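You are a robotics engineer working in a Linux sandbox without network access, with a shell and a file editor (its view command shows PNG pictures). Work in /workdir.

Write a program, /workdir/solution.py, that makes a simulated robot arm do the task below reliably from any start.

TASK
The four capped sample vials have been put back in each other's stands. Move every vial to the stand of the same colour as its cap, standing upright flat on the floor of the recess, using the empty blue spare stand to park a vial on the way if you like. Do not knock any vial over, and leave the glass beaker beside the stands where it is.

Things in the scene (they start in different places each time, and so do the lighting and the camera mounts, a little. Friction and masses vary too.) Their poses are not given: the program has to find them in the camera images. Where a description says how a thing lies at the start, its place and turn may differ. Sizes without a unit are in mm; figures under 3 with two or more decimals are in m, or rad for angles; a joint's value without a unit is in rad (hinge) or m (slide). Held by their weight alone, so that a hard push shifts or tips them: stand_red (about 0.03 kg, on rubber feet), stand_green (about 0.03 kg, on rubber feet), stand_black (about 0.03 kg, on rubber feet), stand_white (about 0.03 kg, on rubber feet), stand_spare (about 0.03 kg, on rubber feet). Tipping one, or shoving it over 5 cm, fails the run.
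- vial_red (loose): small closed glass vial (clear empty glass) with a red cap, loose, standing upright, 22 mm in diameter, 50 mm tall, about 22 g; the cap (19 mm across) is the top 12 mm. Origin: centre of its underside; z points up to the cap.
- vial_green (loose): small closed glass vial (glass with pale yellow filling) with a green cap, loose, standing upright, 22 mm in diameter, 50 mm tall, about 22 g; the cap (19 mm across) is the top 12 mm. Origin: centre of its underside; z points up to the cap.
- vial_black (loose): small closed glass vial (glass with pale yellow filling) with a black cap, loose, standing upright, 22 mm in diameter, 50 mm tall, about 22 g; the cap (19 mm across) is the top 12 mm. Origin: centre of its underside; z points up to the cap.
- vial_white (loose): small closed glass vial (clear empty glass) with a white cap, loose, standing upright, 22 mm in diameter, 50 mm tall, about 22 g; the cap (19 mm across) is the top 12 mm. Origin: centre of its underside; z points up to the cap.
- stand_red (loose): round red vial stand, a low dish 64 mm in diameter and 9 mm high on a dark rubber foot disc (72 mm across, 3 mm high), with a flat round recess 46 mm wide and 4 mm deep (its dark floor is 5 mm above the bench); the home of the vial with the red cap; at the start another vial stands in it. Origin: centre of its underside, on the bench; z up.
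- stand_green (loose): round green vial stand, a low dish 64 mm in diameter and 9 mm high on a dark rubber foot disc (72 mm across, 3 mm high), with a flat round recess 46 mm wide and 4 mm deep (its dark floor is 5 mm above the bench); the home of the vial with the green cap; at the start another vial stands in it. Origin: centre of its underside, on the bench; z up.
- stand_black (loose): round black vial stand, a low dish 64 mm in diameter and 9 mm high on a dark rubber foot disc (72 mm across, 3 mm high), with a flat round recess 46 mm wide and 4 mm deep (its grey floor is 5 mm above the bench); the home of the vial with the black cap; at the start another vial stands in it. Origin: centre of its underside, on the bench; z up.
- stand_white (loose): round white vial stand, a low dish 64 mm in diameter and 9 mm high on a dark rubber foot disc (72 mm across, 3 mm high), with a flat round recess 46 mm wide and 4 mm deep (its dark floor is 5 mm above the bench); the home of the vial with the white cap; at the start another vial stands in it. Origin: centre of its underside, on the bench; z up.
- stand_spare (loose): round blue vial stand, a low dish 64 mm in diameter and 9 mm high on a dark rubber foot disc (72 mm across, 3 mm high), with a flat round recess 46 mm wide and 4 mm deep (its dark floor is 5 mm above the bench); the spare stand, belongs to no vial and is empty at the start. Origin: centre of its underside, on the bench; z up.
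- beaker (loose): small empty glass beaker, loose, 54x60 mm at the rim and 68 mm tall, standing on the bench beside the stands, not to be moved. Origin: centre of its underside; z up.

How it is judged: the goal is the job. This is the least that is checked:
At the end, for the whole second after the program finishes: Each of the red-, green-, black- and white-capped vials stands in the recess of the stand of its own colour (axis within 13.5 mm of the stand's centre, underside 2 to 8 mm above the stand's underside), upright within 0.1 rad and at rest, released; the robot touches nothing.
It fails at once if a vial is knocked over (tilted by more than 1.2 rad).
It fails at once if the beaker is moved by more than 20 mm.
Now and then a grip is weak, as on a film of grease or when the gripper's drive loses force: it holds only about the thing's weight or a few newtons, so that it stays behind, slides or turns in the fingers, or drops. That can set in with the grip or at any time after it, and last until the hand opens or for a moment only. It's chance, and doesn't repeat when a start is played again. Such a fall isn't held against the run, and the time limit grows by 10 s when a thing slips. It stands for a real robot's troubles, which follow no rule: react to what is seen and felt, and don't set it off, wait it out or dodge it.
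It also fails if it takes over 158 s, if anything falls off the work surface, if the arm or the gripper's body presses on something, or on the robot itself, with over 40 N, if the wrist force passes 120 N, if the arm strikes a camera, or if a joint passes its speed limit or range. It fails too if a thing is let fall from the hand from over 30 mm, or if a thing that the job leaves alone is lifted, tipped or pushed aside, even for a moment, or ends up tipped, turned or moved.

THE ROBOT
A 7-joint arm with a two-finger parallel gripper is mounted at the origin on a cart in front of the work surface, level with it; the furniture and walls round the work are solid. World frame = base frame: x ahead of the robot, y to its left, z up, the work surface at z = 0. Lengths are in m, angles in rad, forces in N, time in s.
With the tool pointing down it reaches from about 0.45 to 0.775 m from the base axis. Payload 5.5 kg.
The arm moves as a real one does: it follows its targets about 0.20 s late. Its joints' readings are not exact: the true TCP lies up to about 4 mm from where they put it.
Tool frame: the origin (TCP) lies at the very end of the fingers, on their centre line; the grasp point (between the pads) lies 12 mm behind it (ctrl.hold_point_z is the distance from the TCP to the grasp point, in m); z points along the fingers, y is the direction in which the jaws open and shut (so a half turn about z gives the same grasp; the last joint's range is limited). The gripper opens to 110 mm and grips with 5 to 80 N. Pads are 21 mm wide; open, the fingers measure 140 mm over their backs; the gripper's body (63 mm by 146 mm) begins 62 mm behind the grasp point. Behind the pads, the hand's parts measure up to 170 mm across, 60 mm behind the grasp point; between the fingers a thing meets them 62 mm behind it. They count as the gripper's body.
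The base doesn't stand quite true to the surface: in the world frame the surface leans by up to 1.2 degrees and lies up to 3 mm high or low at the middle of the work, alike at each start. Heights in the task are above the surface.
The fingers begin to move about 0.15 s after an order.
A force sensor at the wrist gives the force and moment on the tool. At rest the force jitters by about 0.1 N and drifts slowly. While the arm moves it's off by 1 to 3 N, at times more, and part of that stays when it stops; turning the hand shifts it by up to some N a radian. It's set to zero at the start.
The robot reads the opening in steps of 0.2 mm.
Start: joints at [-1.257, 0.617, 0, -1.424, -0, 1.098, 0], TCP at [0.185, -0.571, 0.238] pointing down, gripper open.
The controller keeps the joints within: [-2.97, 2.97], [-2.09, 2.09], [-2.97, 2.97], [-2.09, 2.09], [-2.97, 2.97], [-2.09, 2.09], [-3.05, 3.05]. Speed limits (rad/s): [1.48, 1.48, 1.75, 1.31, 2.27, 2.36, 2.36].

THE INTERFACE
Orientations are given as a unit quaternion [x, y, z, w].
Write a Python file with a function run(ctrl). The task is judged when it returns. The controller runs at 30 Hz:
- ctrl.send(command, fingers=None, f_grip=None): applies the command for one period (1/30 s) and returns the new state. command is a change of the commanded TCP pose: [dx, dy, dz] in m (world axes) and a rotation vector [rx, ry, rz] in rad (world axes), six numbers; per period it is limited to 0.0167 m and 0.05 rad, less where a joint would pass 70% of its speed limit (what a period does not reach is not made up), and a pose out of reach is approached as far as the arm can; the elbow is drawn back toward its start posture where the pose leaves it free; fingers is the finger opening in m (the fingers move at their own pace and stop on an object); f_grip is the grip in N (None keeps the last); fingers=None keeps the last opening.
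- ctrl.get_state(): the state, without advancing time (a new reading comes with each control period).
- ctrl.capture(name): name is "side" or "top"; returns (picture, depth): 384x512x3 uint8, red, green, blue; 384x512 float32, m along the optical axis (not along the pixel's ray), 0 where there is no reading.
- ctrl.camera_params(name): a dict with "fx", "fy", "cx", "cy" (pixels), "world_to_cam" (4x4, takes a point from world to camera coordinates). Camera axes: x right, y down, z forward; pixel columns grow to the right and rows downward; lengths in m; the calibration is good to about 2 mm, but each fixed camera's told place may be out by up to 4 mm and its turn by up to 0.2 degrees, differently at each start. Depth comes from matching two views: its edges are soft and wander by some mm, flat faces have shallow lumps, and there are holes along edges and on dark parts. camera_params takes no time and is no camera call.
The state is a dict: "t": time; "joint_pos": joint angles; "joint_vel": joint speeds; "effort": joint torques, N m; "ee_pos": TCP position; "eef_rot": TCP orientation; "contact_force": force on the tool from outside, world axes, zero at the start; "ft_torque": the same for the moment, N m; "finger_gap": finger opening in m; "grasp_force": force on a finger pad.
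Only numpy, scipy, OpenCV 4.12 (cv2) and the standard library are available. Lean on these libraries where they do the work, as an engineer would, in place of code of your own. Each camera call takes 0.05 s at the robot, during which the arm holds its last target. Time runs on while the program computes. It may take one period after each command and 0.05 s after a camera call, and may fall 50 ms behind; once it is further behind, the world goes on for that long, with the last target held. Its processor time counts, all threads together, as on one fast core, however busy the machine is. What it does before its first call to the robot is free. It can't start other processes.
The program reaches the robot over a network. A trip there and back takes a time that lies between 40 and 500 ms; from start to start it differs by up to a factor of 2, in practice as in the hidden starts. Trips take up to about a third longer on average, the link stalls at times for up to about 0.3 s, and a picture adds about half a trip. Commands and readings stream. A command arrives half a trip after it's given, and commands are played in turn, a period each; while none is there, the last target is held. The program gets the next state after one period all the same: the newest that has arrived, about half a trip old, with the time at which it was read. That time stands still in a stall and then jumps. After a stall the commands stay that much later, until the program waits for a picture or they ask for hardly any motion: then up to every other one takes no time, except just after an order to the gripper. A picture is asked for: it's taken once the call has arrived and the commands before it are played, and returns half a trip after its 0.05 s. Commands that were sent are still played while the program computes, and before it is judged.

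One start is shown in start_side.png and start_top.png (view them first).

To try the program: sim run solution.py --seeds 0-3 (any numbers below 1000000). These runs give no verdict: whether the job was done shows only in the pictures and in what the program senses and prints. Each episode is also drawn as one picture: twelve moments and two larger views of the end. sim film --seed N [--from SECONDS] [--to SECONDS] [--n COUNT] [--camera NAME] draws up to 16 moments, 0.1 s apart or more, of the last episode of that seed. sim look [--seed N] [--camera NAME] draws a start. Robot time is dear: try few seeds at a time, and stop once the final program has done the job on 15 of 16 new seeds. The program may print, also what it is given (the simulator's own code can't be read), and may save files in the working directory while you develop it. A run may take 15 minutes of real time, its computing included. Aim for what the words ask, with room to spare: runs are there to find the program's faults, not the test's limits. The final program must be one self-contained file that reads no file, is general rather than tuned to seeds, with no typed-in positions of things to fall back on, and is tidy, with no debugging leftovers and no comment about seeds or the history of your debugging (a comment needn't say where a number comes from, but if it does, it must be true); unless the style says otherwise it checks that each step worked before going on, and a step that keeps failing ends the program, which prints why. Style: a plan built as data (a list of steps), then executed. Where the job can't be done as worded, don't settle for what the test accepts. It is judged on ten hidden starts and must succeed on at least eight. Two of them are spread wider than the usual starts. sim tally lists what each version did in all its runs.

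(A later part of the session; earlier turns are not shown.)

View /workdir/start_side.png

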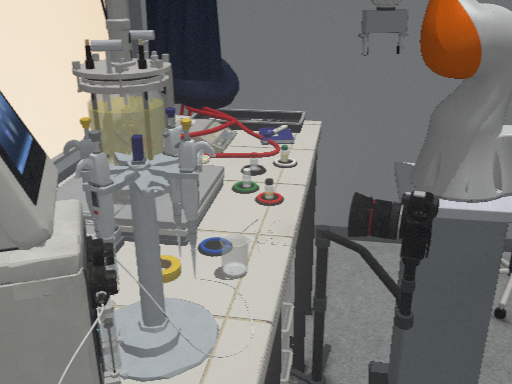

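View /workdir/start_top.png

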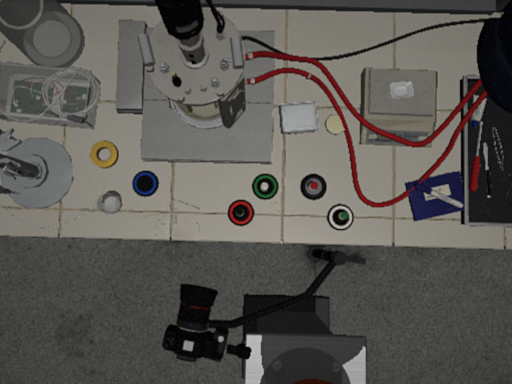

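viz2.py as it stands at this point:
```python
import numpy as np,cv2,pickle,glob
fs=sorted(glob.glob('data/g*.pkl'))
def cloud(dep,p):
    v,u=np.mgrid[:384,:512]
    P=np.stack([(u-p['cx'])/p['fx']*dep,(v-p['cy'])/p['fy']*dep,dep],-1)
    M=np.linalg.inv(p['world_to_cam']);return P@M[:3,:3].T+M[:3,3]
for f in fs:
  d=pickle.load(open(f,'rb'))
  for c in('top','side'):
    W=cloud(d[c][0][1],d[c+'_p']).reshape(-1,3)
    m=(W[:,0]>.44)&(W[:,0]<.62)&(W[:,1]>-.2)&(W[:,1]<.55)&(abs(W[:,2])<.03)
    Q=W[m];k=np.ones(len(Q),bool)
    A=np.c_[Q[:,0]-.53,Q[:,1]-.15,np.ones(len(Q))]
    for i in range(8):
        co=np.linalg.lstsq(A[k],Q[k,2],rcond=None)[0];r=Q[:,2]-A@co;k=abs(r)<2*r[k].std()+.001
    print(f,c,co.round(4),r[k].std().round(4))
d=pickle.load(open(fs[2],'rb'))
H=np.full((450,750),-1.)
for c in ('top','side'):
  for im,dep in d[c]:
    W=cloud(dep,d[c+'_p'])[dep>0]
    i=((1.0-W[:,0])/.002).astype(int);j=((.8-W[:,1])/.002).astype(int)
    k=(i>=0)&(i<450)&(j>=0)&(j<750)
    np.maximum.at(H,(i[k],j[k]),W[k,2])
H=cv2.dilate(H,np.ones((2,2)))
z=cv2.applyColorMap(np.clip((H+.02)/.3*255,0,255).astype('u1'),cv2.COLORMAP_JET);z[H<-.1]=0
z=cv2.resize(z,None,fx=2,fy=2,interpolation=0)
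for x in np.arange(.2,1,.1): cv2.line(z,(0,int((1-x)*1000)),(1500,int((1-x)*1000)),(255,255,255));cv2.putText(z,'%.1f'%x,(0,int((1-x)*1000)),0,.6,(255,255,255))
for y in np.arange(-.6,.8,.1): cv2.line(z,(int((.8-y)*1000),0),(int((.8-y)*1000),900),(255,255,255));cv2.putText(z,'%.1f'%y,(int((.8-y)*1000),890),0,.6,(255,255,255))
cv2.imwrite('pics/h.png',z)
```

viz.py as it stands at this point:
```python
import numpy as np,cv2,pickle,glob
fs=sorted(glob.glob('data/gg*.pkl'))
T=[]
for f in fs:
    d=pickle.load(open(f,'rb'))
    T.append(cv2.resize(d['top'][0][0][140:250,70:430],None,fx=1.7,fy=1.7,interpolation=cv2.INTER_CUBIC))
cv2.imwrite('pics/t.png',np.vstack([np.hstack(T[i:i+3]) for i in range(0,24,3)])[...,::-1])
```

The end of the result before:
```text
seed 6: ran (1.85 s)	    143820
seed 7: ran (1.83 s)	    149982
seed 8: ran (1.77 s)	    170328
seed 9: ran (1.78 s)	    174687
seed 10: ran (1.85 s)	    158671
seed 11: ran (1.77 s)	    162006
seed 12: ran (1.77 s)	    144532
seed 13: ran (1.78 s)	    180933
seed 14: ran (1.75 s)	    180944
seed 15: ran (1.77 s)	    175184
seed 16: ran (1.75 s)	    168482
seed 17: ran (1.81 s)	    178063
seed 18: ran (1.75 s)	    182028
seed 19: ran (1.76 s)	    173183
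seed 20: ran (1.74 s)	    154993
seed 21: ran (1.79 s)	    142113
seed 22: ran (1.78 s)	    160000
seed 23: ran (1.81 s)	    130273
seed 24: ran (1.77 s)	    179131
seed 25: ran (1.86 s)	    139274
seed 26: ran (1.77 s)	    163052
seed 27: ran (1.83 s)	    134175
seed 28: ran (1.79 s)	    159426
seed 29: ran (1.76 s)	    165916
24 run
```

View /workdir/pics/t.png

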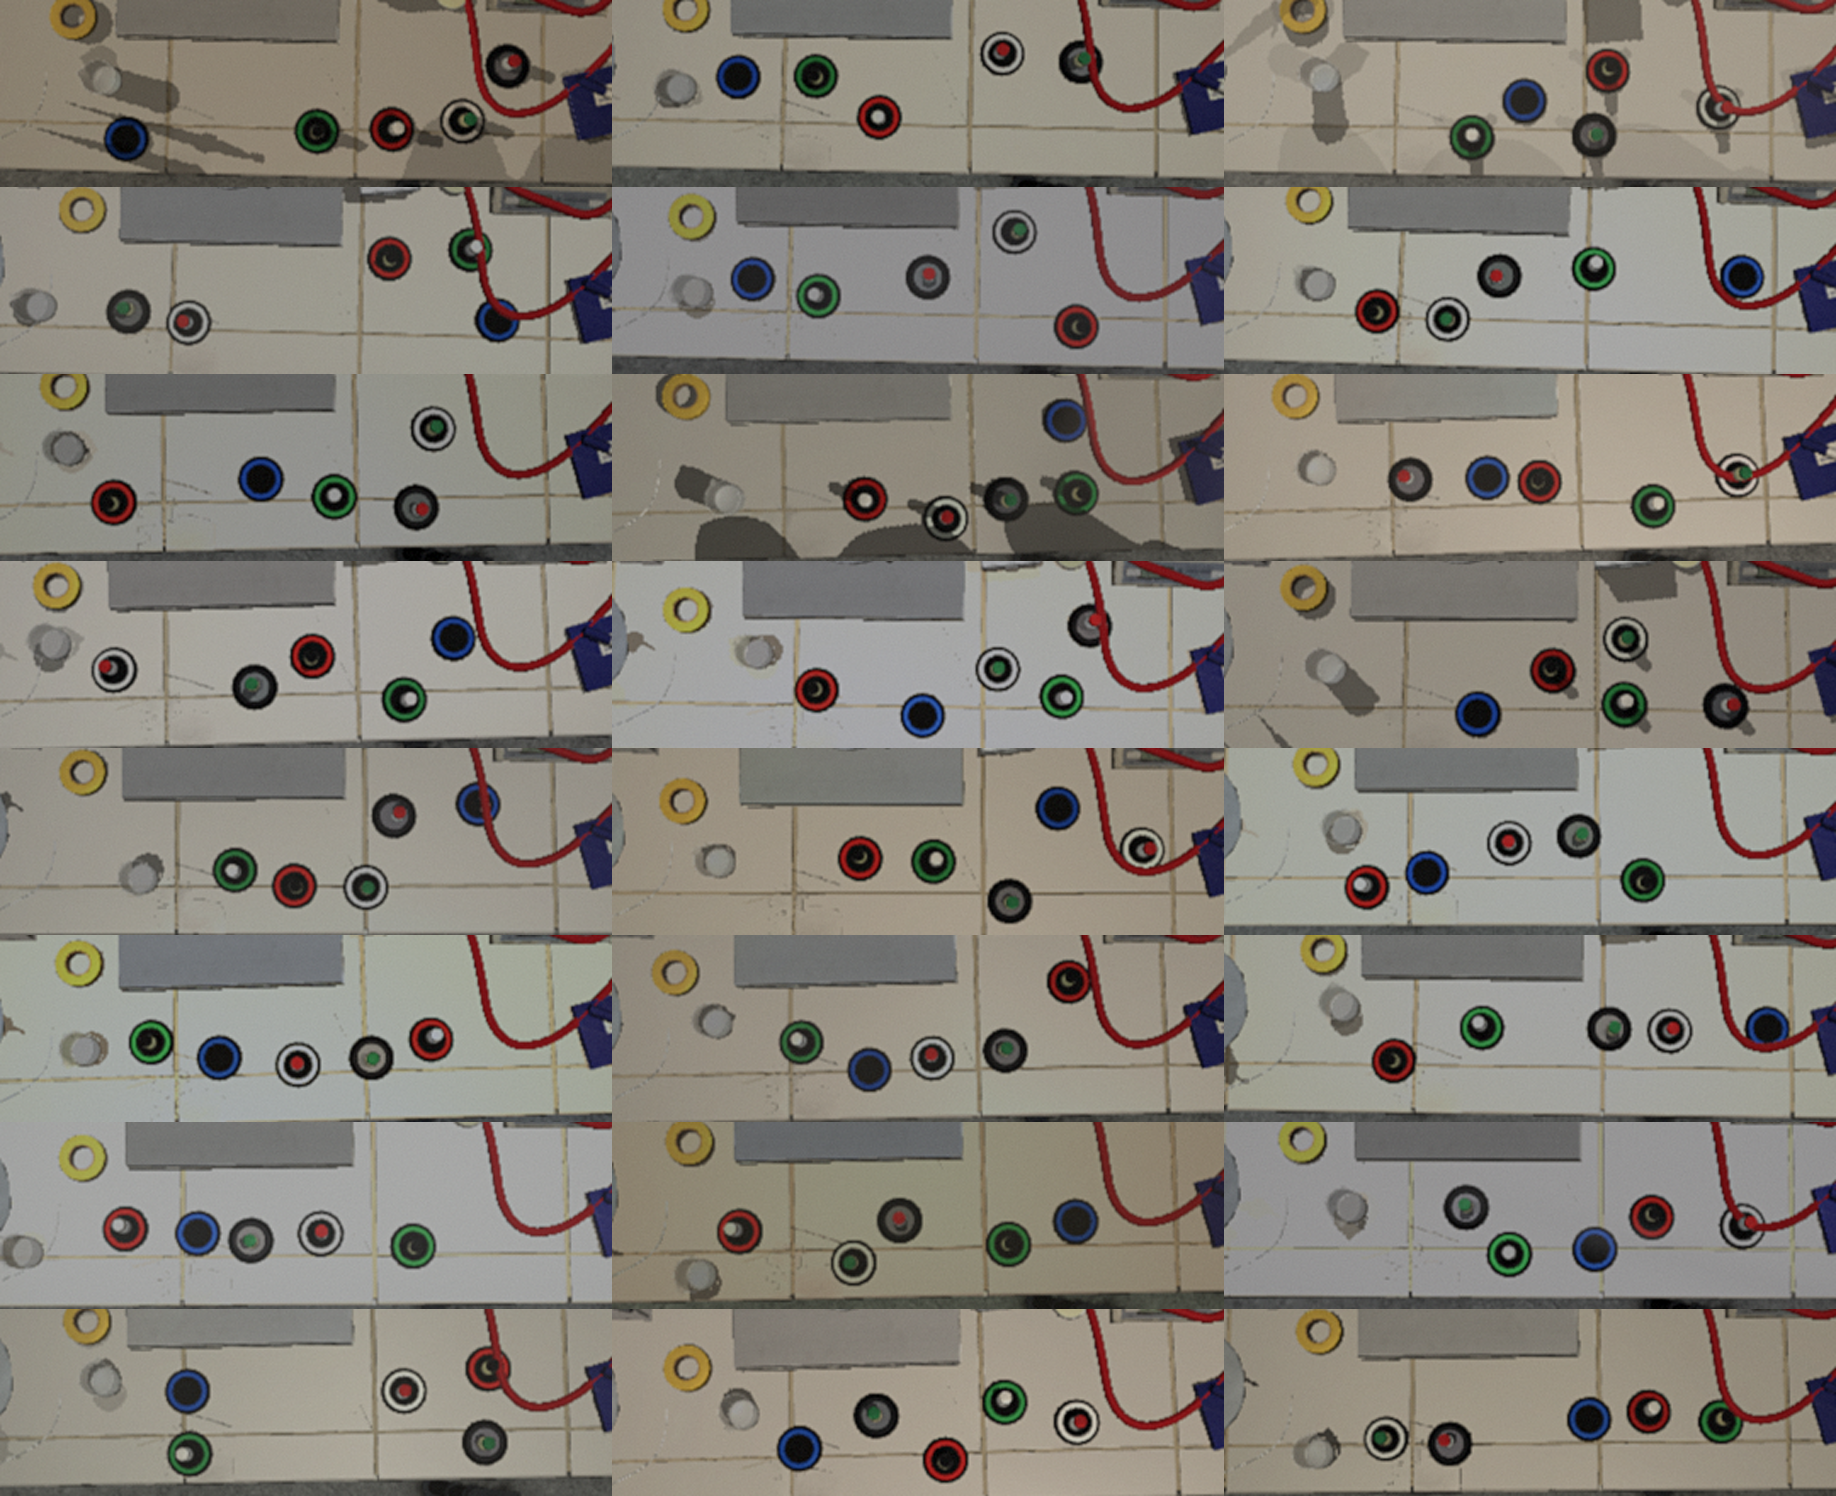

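```bash
cd /workdir; cat > proto.py <<'E'
import numpy as np,cv2,pickle,glob,time
from scipy import ndimage, optimize
class Camera:
    def __init__(s,p):
        s.K=np.array([[p['fx'],0,p['cx']],[0,p['fy'],p['cy']],[0,0,1]])
        M=np.linalg.inv(p['world_to_cam']);s.rot=M[:3,:3];s.pos=M[:3,3].copy()
        v,u=np.mgrid[:384,:512];s.rays=np.stack([u,v,np.ones_like(u)],-1)@np.linalg.inv(s.K).T@s.rot.T
    def project(s,P):
        q=(P-s.pos)@s.rot@s.K.T;return q[...,:2]/q[...,2:]
    def sample(s,im,P):
        uv=s.project(P).astype('f4');return cv2.remap(im,uv[...,0],uv[...,1],cv2.INTER_LINEAR)
def plane(cam,dep):
    W=(cam.pos+cam.rays*dep[...,None])[dep>0][::7]
    W=W[(W[:,0]>.42)&(W[:,0]<.95)&(abs(W[:,1]-.1)<.5)&(abs(W[:,2])<.025)]
    A=np.c_[W[:,:2],np.ones(len(W))]
    return optimize.least_squares(lambda c:A@c-W[:,2],np.zeros(3),loss='cauchy',f_scale=.003).x
def up(pl,xy,h): return np.concatenate([xy,(xy@pl[:2]+pl[2]+h)[...,None]],-1)
def ring(a,b,res=.002):
    r=np.hypot(*np.mgrid[-24:25,-24:25])*res;k=np.clip((r-a)/res+.5,0,1)*np.clip((b-r)/res+.5,0,1);return (k/k.sum()).astype('f4')
G=np.stack(np.meshgrid(np.arange(.36,.78,.002),np.arange(-.42,.62,.002),indexing='ij'),-1)
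ang=np.linspace(0,2*np.pi,72,endpoint=False);DIR=np.c_[np.cos(ang),np.sin(ang)]
def stands(cam,pl,im):
    o=cam.sample(im,up(pl,G,.003));white=np.median(o[25:110].reshape(-1,3),0);im=im/white
    V=np.log(np.clip((o/white).mean(-1),.15,1))
    f=lambda a,b:cv2.filter2D(V,-1,ring(a,b))
    sc=f(.038,.043)-.7*f(.0325,.035)-.3*f(.017,.021)
    pk=np.argwhere(sc==ndimage.maximum_filter(sc,25));pk=pk[np.argsort(-sc[tuple(pk.T)])][:7]
    out=[]
    for q in pk[:5]:
        c=G[tuple(q)];rr=np.arange(.029,.043,.0005)
        for _ in range(2):
            pr=cam.sample(im,up(pl,c+DIR[:,None]*rr[:,None],.002)).mean(-1)
            e=rr[np.argmax(ndimage.gaussian_filter1d(pr,2,axis=1,order=1),1)]
            P=c+DIR*e[:,None]
            r=optimize.least_squares(lambda x:np.linalg.norm(P-x[:2],axis=1)-x[2],[*c,.036],loss='cauchy',f_scale=.0005);c=r.x[:2]
        col=np.median(cam.sample(im,up(pl,c+DIR[:,None]*np.array([.026,.028])[:,None],.009)).reshape(-1,3),0)
        out.append((c,r.x[2],(abs(r.fun)<.001).mean(),col))
    return out,sc[tuple(pk.T)],im
if __name__=='__main__':
  rows=[]
  for f in sorted(glob.glob('data/g*.pkl')):
    d=pickle.load(open(f,'rb'));cam=Camera(d['top_p']);im=np.mean([a for a,b in d['top'][:2]],0).astype('f4')
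    pl=plane(cam,d['top'][0][1]);st,sc,n=stands(cam,pl,im)
    print(f,pl.round(4),(pl@[.52,.1,1]).round(4),sc.round(2),[round(s[1]*1e3,1) for s in st],[round(s[2],2) for s in st])
    print('    ',*[s[3].round(2) for s in sorted(st,key=lambda s:s[3][0]-s[3][2]+s[3][1]*.3)])
    g=np.stack(np.meshgrid(np.linspace(.03,-.03,120),np.linspace(.03,-.03,120),indexing='ij'),-1)
    r=[]
    for s in st:
        t=(cam.sample(n,up(pl,s[0]+g,.055))*190).clip(0,255).astype('u1');cv2.circle(t,(60,60),19,(255,0,255),1);r.append(t)
    rows.append(np.hstack(r))
  cv2.imwrite('pics/t.png',np.vstack([np.hstack(rows[i:i+3]) for i in range(0,30,3)])[...,::-1])
E
python3 proto.py | sed 's/np.float64//g'
```

View /workdir/pics/t.png

```text
data/g0_167523.pkl [-0.0121 -0.0047  0.0118] 0.005 [1.36 1.34 1.23 1.05 0.97 0.65 0.43] [(35.5), (35.2), (35.3), (35.8), (35.0)] [(0.97), (1.0), (1.0), (0.92), (0.68)]
     [0.18 0.41 0.95] [0.08 0.08 0.1 ] [0.22 0.67 0.35] [1.02 1.08 1.07] [0.94 0.18 0.19]
data/g1_172781.pkl [-0.0087 -0.0107  0.0055] -0.0001 [1.38 1.34 1.28 1.11 0.92 0.67 0.6 ] [(35.5), (35.5), (35.5), (36.0), (35.0)] [(0.99), (1.0), (0.99), (0.93), (0.93)]
     [0.23 0.42 0.87] [0.17 0.17 0.19] [0.3  0.77 0.43] [1.11 1.14 1.15] [0.89 0.21 0.21]
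data/g2_175570.pkl [-0.0062 -0.008   0.0002] -0.0038 [1.36 1.23 1.15 1.12 1.07 0.69 0.59] [(35.5), (35.9), (36.0), (35.7), (35.3)] [(0.99), (0.83), (1.0), (0.83), (1.0)]
     [0.14 0.33 0.8 ] [0.11 0.11 0.12] [0.23 0.65 0.34] [1.1  1.14 1.16] [0.86 0.17 0.17]
data/g3_180205.pkl [-0.0049 -0.0059  0.0055] 0.0023 [1.42 1.4  1.34 1.13 1.   0.7  0.5 ] [(35.5), (35.7), (35.6), (35.3), (35.9)] [(0.94), (0.94), (0.92), (0.9), (0.83)]
     [0.23 0.43 0.95] [0.1  0.1  0.11] [0.24 0.65 0.35] [1.06 1.1  1.13] [0.85 0.19 0.19]
data/g4_171919.pkl [-0.0089 -0.0084  0.003 ] -0.0025 [1.35 1.34 1.28 1.16 1.03 0.68 0.49] [(35.4), (35.6), (35.6), (35.9), (35.0)] [(1.0), (1.0), (0.94), (1.0), (0.99)]
     [0.23 0.45 0.92] [0.14 0.13 0.13] [0.37 0.88 0.46] [1.02 1.01 1.05] [0.94 0.22 0.19]
data/g5_172107.pkl [-0.0084 -0.0072 -0.0008] -0.0059 [1.41 1.38 1.31 1.17 1.   0.6  0.52] [(35.6), (35.4), (35.5), (36.1), (35.1)] [(1.0), (1.0), (0.99), (0.99), (0.97)]
     [0.22 0.45 0.9 ] [0.12 0.11 0.12] [0.29 0.76 0.37] [1. 1. 1.] [0.95 0.23 0.2 ]
data/gg_130273.pkl [-0.008  -0.0097  0.0048] -0.0004 [1.42 1.35 1.33 1.17 1.1  0.65 0.61] [(35.8), (35.8), (35.7), (35.5), (36.4)] [(0.94), (0.96), (0.9), (0.9), (0.93)]
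     [0.12 0.28 0.69] [0.06 0.07 0.08] [0.22 0.65 0.35] [0.93 0.94 0.95] [0.79 0.15 0.16]
data/gg_134175.pkl [-0.0073 -0.0109 -0.0018] -0.0067 [1.47 1.42 1.42 1.18 1.09 0.69 0.57] [(35.7), (35.8), (35.7), (36.1), (35.6)] [(1.0), (1.0), (1.0), (0.94), (0.81)]
     [0.14 0.33 0.85] [0.11 0.1  0.11] [0.21 0.6  0.32] [1.01 1.04 1.1 ] [0.93 0.18 0.18]
data/gg_139274.pkl [-0.0093 -0.0086 -0.0029] -0.0086 [1.1  1.07 1.05 0.93 0.76 0.57 0.5 ] [(36.2), (36.1), (36.0), (35.9), (36.6)] [(0.94), (0.9), (0.94), (0.9), (0.83)]
     [0.27 0.42 0.84] [0.22 0.22 0.22] [0.31 0.64 0.39] [0.91 0.94 0.94] [0.91 0.29 0.29]
data/gg_142113.pkl [-0.0057 -0.0051  0.0014] -0.0021 [1.27 1.21 1.17 0.94 0.87 0.69 0.51] [(35.9), (35.8), (35.9), (36.2), (35.5)] [(0.82), (1.0), (0.88), (0.97), (0.94)]
     [0.19 0.36 0.81] [0.26 0.26 0.26] [0.27 0.62 0.35] [0.98 1.   1.05] [0.88 0.25 0.25]
data/gg_143820.pkl [-0.0065 -0.0095  0.0102] 0.0059 [1.1  1.03 1.01 0.88 0.77 0.64 0.43] [(35.5), (35.6), (35.6), (35.9), (35.3)] [(1.0), (1.0), (0.99), (1.0), (1.0)]
     [0.28 0.45 0.9 ] [0.27 0.26 0.27] [0.39 0.84 0.48] [1. 1. 1.] [0.94 0.3  0.29]
data/gg_144532.pkl [-0.0061 -0.0065 -0.0009] -0.0048 [1.43 1.31 1.2  1.16 1.11 0.7  0.5 ] [(35.6), (35.5), (35.6), (36.1), (35.3)] [(0.99), (1.0), (0.96), (0.96), (1.0)]
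     [0.22 0.43 0.92] [0.13 0.13 0.14] [0.33 0.8  0.46] [1.01 1.01 1.07] [0.87 0.2  0.19]
data/gg_149982.pkl [-0.0022 -0.0068  0.0025] 0.0007 [1.42 1.37 1.37 1.21 1.12 0.68 0.58] [(35.6), (35.5), (35.6), (36.0), (35.1)] [(1.0), (0.96), (0.99), (0.97), (1.0)]
     [0.18 0.39 0.93] [0.13 0.13 0.14] [0.3  0.79 0.43] [1.01 1.01 1.08] [0.94 0.21 0.21]
data/gg_154993.pkl [-0.0087 -0.0109  0.0049] -0.0007 [1.37 1.03 0.92 0.82 0.8  0.4  0.4 ] [(35.8), (36.3), (35.6), (36.0), (36.1)] [(0.89), (0.9), (0.86), (0.57), (0.86)]
     [0.34 0.47 0.9 ] [0.19 0.19 0.2 ] [0.37 0.72 0.47] [1.12 1.19 1.19] [0.87 0.17 0.17]
data/gg_158671.pkl [-0.0101 -0.006   0.0052] -0.0007 [1.09 1.07 1.04 0.87 0.86 0.62 0.41] [(35.5), (35.5), (35.6), (36.1), (35.3)] [(0.99), (0.94), (0.99), (0.9), (0.99)]
     [0.3  0.49 0.95] [0.23 0.23 0.23] [0.32 0.69 0.43] [1.12 1.13 1.18] [0.89 0.29 0.3 ]
data/gg_159426.pkl [-0.0076 -0.0069 -0.0022] -0.0069 [1.43 1.37 1.33 1.14 1.11 0.7  0.5 ] [(35.7), (35.6), (35.7), (36.1), (35.4)] [(0.99), (0.97), (0.99), (0.99), (1.0)]
     [0.17 0.37 0.85] [0.12 0.12 0.13] [0.26 0.67 0.39] [0.99 1.01 1.04] [0.95 0.2  0.2 ]
data/gg_160000.pkl [-0.0072 -0.0074  0.002 ] -0.0025 [1.38 1.38 1.33 1.11 0.96 0.64 0.54] [(35.7), (35.6), (35.6), (36.0), (35.3)] [(0.99), (0.99), (1.0), (1.0), (0.81)]
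     [0.26 0.49 0.97] [0.16 0.13 0.14] [0.32 0.82 0.41] [1.01 1.01 1.04] [0.95 0.23 0.21]
data/gg_162006.pkl [-0.0114 -0.0085  0.0043] -0.0025 [1.43 1.41 1.41 1.2  1.11 0.62 0.62] [(35.8), (36.0), (35.8), (36.2), (35.4)] [(0.97), (0.96), (0.97), (1.0), (0.9)]
     [0.17 0.4  1.  ] [0.06 0.06 0.08] [0.23 0.69 0.36] [1.07 1.1  1.11] [0.81 0.15 0.16]
data/gg_163052.pkl [-0.0094 -0.0068 -0.0005] -0.0061 [1.27 1.22 1.04 1.03 0.97 0.6  0.46] [(35.7), (35.8), (35.7), (36.2), (35.5)] [(0.99), (1.0), (0.9), (1.0), (0.97)]
     [0.27 0.41 0.84] [0.23 0.23 0.24] [0.29 0.66 0.39] [1.03 1.06 1.12] [0.96 0.27 0.27]
data/gg_165916.pkl [-0.01   -0.0072  0.0019] -0.0041 [1.39 1.38 1.34 1.02 0.73 0.65 0.48] [(35.5), (35.4), (35.5), (35.1), (36.1)] [(0.99), (1.0), (0.99), (0.97), (0.75)]
     [0.15 0.34 0.84] [0.1  0.1  0.11] [0.23 0.64 0.35] [1.07 1.14 1.16] [0.97 0.19 0.2 ]
data/gg_168482.pkl [-0.0082 -0.0098  0.0054] 0.0002 [1.38 1.32 1.28 1.14 1.04 0.66 0.59] [(35.5), (35.3), (35.6), (36.0), (35.3)] [(0.96), (1.0), (0.99), (1.0), (0.99)]
     [0.18 0.39 0.9 ] [0.11 0.11 0.12] [0.25 0.67 0.34] [1.01 1.   1.05] [0.94 0.18 0.17]
data/gg_170328.pkl [-0.0085 -0.0078 -0.0004] -0.0056 [1.36 1.34 1.25 1.14 0.99 0.67 0.57] [(35.5), (35.7), (35.6), (36.1), (35.2)] [(0.99), (0.97), (0.96), (1.0), (1.0)]
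     [0.22 0.41 0.83] [0.17 0.15 0.15] [0.34 0.83 0.43] [1.01 1.01 1.09] [0.94 0.21 0.2 ]
data/gg_173183.pkl [-0.0088 -0.0053 -0.001 ] -0.006 [1.28 1.11 1.06 1.   0.98 0.66 0.42] [(35.5), (35.6), (35.6), (35.3), (36.1)] [(0.86), (0.99), (0.97), (1.0), (0.93)]
     [0.26 0.4  0.82] [0.15 0.15 0.17] [0.33 0.68 0.43] [1.03 1.1  1.2 ] [0.83 0.18 0.18]
data/gg_174687.pkl [-0.0051 -0.0084 -0.004 ] -0.0075 [1.39 1.29 1.22 1.14 1.07 0.69 0.59] [(35.7), (35.6), (36.2), (36.3), (35.3)] [(0.96), (1.0), (1.0), (0.64), (0.97)]
     [0.19 0.34 0.77] [0.13 0.13 0.14] [0.31 0.79 0.43] [1.   1.   1.05] [0.87 0.19 0.18]
data/gg_175184.pkl [-0.0121 -0.0051  0.0044] -0.0024 [1.06 1.01 0.96 0.92 0.78 0.62 0.39] [(35.5), (35.8), (35.7), (36.0), (35.4)] [(0.93), (0.99), (1.0), (1.0), (1.0)]
     [0.34 0.54 0.95] [0.31 0.3  0.3 ] [0.4  0.82 0.48] [1.01 1.01 1.01] [0.95 0.32 0.3 ]
data/gg_178063.pkl [-0.0094 -0.007   0.0046] -0.001 [1.09 1.07 1.01 1.   0.85 0.6  0.47] [(35.7), (35.5), (35.7), (35.8), (35.4)] [(0.93), (0.99), (0.99), (1.0), (1.0)]
     [0.27 0.42 0.85] [0.23 0.24 0.25] [0.34 0.77 0.46] [1.01 1.08 1.08] [0.94 0.3  0.3 ]
data/gg_179131.pkl [-0.0107 -0.0072  0.0089] 0.0027 [1.35 1.19 1.14 0.96 0.91 0.64 0.54] [(35.4), (35.4), (35.5), (36.0), (35.3)] [(0.99), (1.0), (1.0), (0.89), (1.0)]
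     [0.31 0.51 0.94] [0.22 0.22 0.22] [0.38 0.95 0.49] [0.99 0.99 0.99] [0.95 0.23 0.21]
data/gg_180933.pkl [-0.0061 -0.0087 -0.0009] -0.005 [1.11 1.06 1.03 0.96 0.92 0.67 0.55] [(35.9), (35.9), (35.9), (36.2), (35.4)] [(1.0), (1.0), (0.89), (1.0), (1.0)]
     [0.28 0.45 0.91] [0.25 0.25 0.27] [0.33 0.72 0.45] [1.15 1.19 1.21] [0.96 0.3  0.3 ]
data/gg_180944.pkl [-0.0085 -0.0088  0.009 ] 0.0036 [1.36 1.35 1.33 1.09 1.06 0.65 0.43] [(35.5), (35.3), (35.4), (36.0), (35.1)] [(1.0), (1.0), (0.97), (0.99), (0.99)]
     [0.18 0.41 0.94] [0.12 0.12 0.14] [0.3  0.8  0.44] [1.19 1.23 1.26] [0.99 0.21 0.22]
data/gg_182028.pkl [-0.0083 -0.0057 -0.0046] -0.0095 [1.36 1.32 1.32 1.11 1.08 0.7  0.44] [(35.7), (35.8), (35.5), (36.2), (35.3)] [(1.0), (0.81), (0.97), (1.0), (0.97)]
     [0.21 0.43 0.96] [0.11 0.11 0.13] [0.26 0.71 0.38] [1.1  1.14 1.16] [0.82 0.17 0.17]
```

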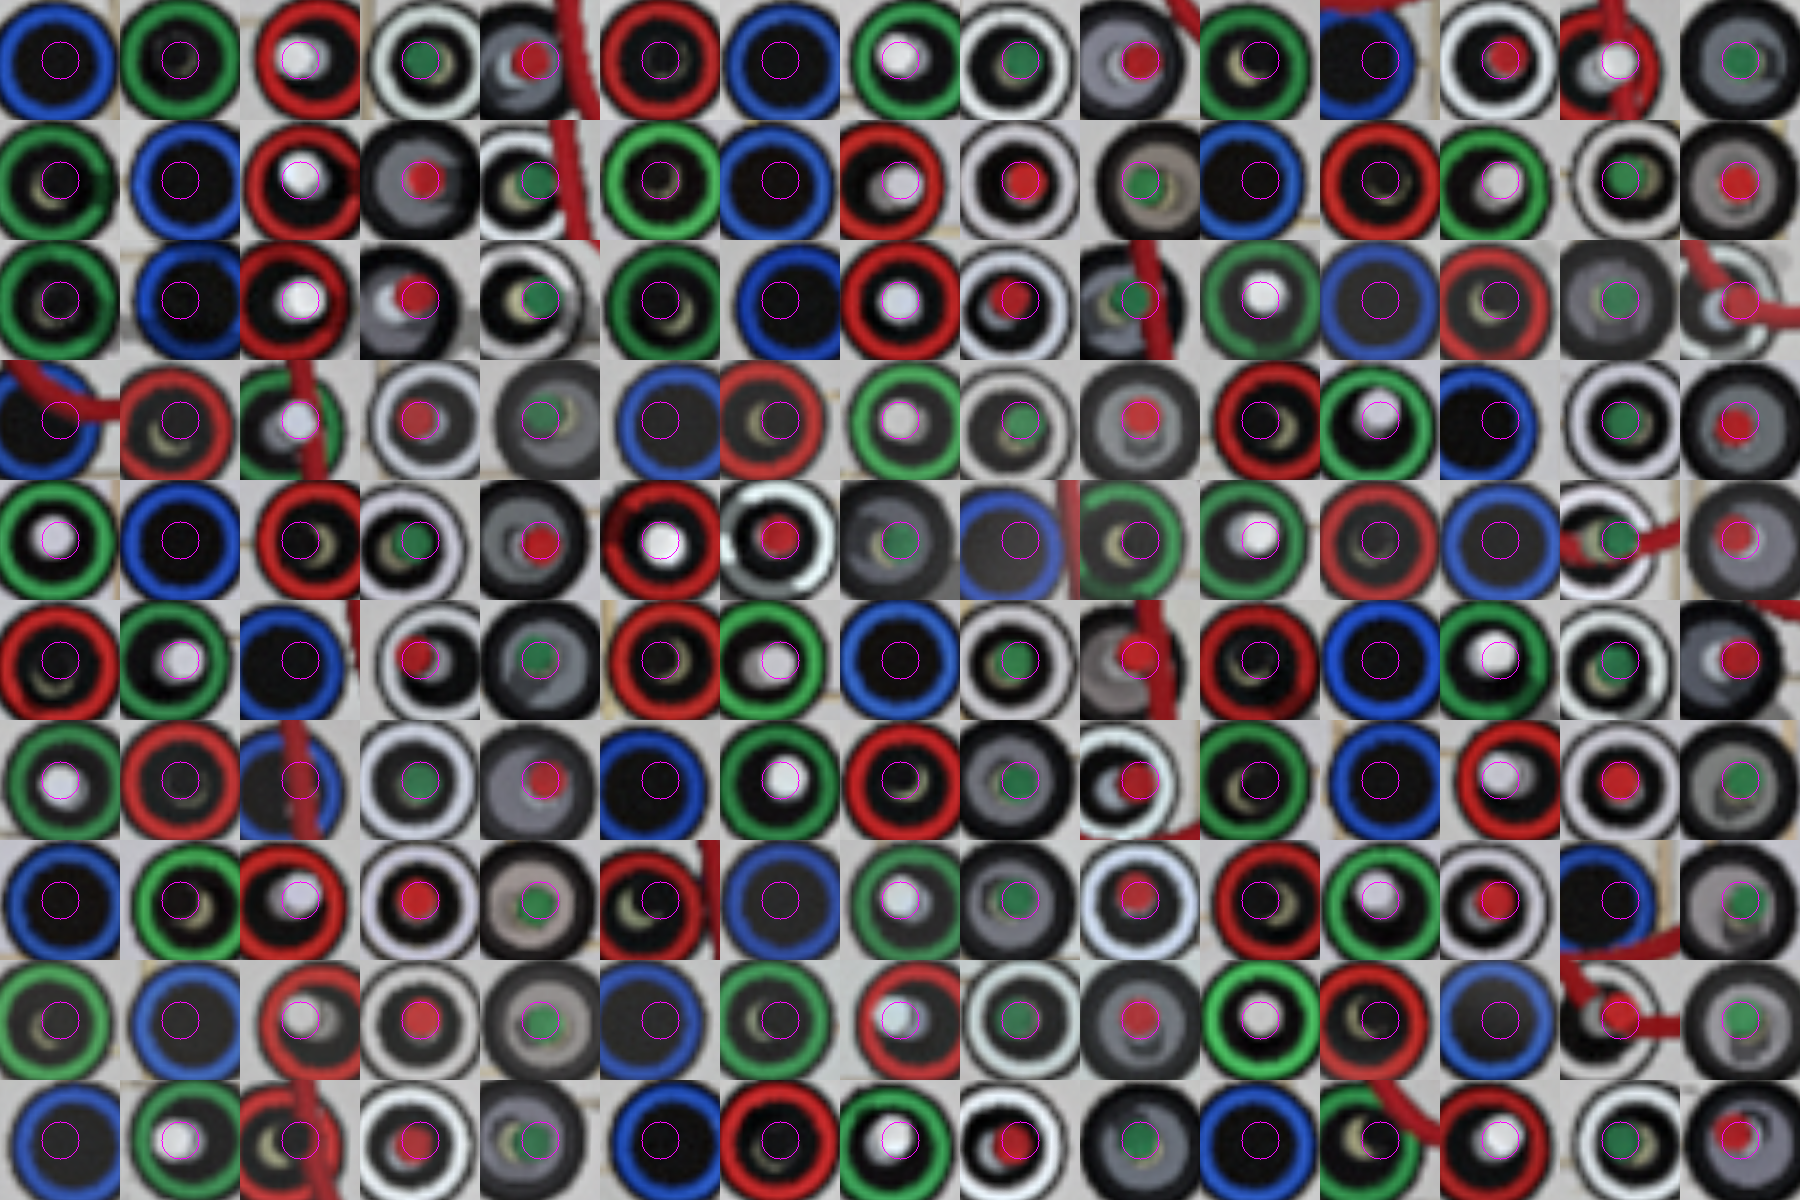

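```bash
cd /workdir; sed '/^if __name__/,$d' proto.py > ex2.py; cat >> ex2.py <<'E'
from scipy.spatial.transform import Rotation as R
def run(ctrl):
    s=ctrl.get_state()
    st={'p':s['ee_pos'].copy(),'r':R.from_quat(s['eef_rot'])}
    shots=[]
    def down(yaw): return R.from_euler('z',yaw)*R.from_matrix([[0,1,0],[1,0,0],[0,0,-1]])
    def wait(n,f=None,g=None):
        for i in range(n): s=ctrl.send(np.zeros(6),fingers=f,f_grip=g)
        return s
    def move(p,r,T,f=None,w=14):
        p0,r0=st['p'],st['r'];dp=np.array(p)-p0;dr=(r*r0.inv()).as_rotvec()
        n=int(T*30);u=np.linspace(0,1,n+1);u=u*u*(3-2*u)
        for d in np.diff(u):
            s=ctrl.send(np.r_[dp*d,dr*d],fingers=f);st['p']=st['p']+dp*d
        st['r']=r
        return wait(w)
    def shot(tag): 
        a,b=ctrl.capture('top'),ctrl.capture('side');shots.append((tag,ctrl.get_state(),a,b))
    shot('start')
    cam=Camera(ctrl.camera_params('top'));im,dep=shots[0][2];pl=plane(cam,dep);S,_,_=stands(cam,pl,im.astype('f4'))
    C=np.array([q[0] for q in S]);print(C,pl)
    ys=np.arange(-.05,.25,.01);cand=np.array([(x,y) for x in (.47,.5,.53) for y in ys])
    spot=cand[np.argmax(np.linalg.norm(cand[:,None]-C,axis=2).min(1))];print(spot)
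    move([.48,-.25,.2],down(0),2,0.,0)
    move([*spot,.1],down(0),2)
    s=move([*spot,.012],down(0),1.2);f0=s['contact_force']
    for i in range(120):
        s=ctrl.send([0,0,-.008/30,0,0,0]);st['p'][2]-=.008/30
        if s['contact_force'][2]-f0[2]>2:break
    for i in range(14):
        print(round(s['t'],2),st['p'][2].round(4),s['ee_pos'][2].round(4),(s['contact_force']-f0).round(1));s=wait(1)
    move([*spot,.1],down(0),.8,w=0)
    for a,z in((.8,.09),(1.05,.13)):
        move([*spot,z],R.from_euler('x',a)*down(0),1.5,w=20);shot('tilt')
    move([*spot,.13],R.from_euler('x',1.05)*down(0),.1,.03,w=20);shot('tilt')
    move([*spot,.1],down(0),1.8,.06)
    im=shots[0][2][0].astype('f4')
    # green cap
    g=[cam.sample(im,up(pl,c+DIR[None]*.002,.055)).mean((0,1)) for c in C];k=np.argmax([q[1]-q[0]/2-q[2]/2 for q in g]);c=C[k]
    move([*c,.1],down(0),1.5)
    for z in (.046,.040,.034,.028):
        move([*c,z],down(0),.8,w=8)
        tr=[wait(1,0.,15) for i in range(36)]
        print(z,[(round(s['finger_gap']*1e3,1),round(s['grasp_force'],1)) for s in tr[::3]],tr[-1]['contact_force'].round(1));shot('grip')
        wait(18,.045)
    move([*c,.028],down(np.pi/2),2.5)
    wait(30,0.);wait(18,.045)
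    move([*c,.028],down(0),2.5)
    wait(30,0.)
    move([*c,.055],down(0),.8);shot('lift')
    move([*c,.028],down(0),1.2);wait(18,.045)
    move([*c,.12],down(0),1)
    move([.45,-.33,.2],down(0),2.2);shot('end')
    pickle.dump((shots,c,ctrl.camera_params('top'),ctrl.camera_params('side')),open('data/x_%d.pkl'%(spot[1]*1000+c[0]*1e4),'wb'))
E
sim run ex2.py --seeds 1-3
```

```text
seed 1: stopped at 2.33 s: the program stopped with an error, or used up its computing time (2.33 s, 0.07 s of it while the program computed)
  peaks (forces smoothed over 0.04 s; joint_speed as a share of its limit): {'wrist_N': 1.15, 'joint_speed': 0.39}
  printed:
    Traceback (most recent call last):
      File "/workdir/ex2.py", line 62, in run
        move([.48,-.25,.2],down(0),2,0.,0)
        ~~~~^^^^^^^^^^^^^^^^^^^^^^^^^^^^^^
      File "/workdir/ex2.py", line 54, in move
        return wait(w)
      File "/workdir/ex2.py", line 47, in wait
        return s
               ^
    UnboundLocalError: cannot access local variable 's' where it is not associated with a value
    [[ 0.51854819  0.10789254]
     [ 0.44941244  0.1826525 ]
     [ 0.44571436  0.42466464]
     [ 0.50696176  0.33874014]
     [ 0.55546966 -0.09039301]] [-0.01205975 -0.00474478  0.01178523]
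    [4.7000000e-01 6.9388939e-18]
seed 2: stopped at 2.35 s: the program stopped with an error, or used up its computing time (2.35 s, 0.07 s of it while the program computed)
  peaks (forces smoothed over 0.04 s; joint_speed as a share of its limit): {'wrist_N': 1.15, 'joint_speed': 0.39}
  printed:
    Traceback (most recent call last):
      File "/workdir/ex2.py", line 62, in run
        move([.48,-.25,.2],down(0),2,0.,0)
        ~~~~^^^^^^^^^^^^^^^^^^^^^^^^^^^^^^
      File "/workdir/ex2.py", line 54, in move
        return wait(w)
      File "/workdir/ex2.py", line 47, in wait
        return s
               ^
    UnboundLocalError: cannot access local variable 's' where it is not associated with a value
    [[ 0.51198811  0.06942129]
     [ 0.47011463  0.36939545]
     [ 0.52864556  0.28660013]
     [ 0.46960864  0.15777129]
     [ 0.57851236 -0.09552408]] [-0.00489374 -0.00589196  0.00548101]
    [ 0.47 -0.05]
seed 3: stopped at 2.32 s: the program stopped with an error, or used up its computing time (2.32 s, 0.07 s of it while the program computed)
  peaks (forces smoothed over 0.04 s; joint_speed as a share of its limit): {'wrist_N': 1.16, 'joint_speed': 0.39}
  printed:
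    Traceback (most recent call last):
      File "/workdir/ex2.py", line 62, in run
        move([.48,-.25,.2],down(0),2,0.,0)
        ~~~~^^^^^^^^^^^^^^^^^^^^^^^^^^^^^^
      File "/workdir/ex2.py", line 54, in move
        return wait(w)
      File "/workdir/ex2.py", line 47, in wait
        return s
               ^
    UnboundLocalError: cannot access local variable 's' where it is not associated with a value
    [[ 0.45785747  0.19804302]
     [ 0.52881095  0.27620712]
     [ 0.48471005  0.37416309]
     [ 0.55877995  0.03624721]
     [ 0.49848551 -0.10986796]] [-0.00873425 -0.01070916  0.00552559]
    [0.47 0.09]
seed 1 drawn, picture: /workdir/pics/film_34_1.png
seed 2 drawn, picture: /workdir/pics/film_34_2.png
seed 3 drawn, picture: /workdir/pics/film_34_3.png
3 run
```

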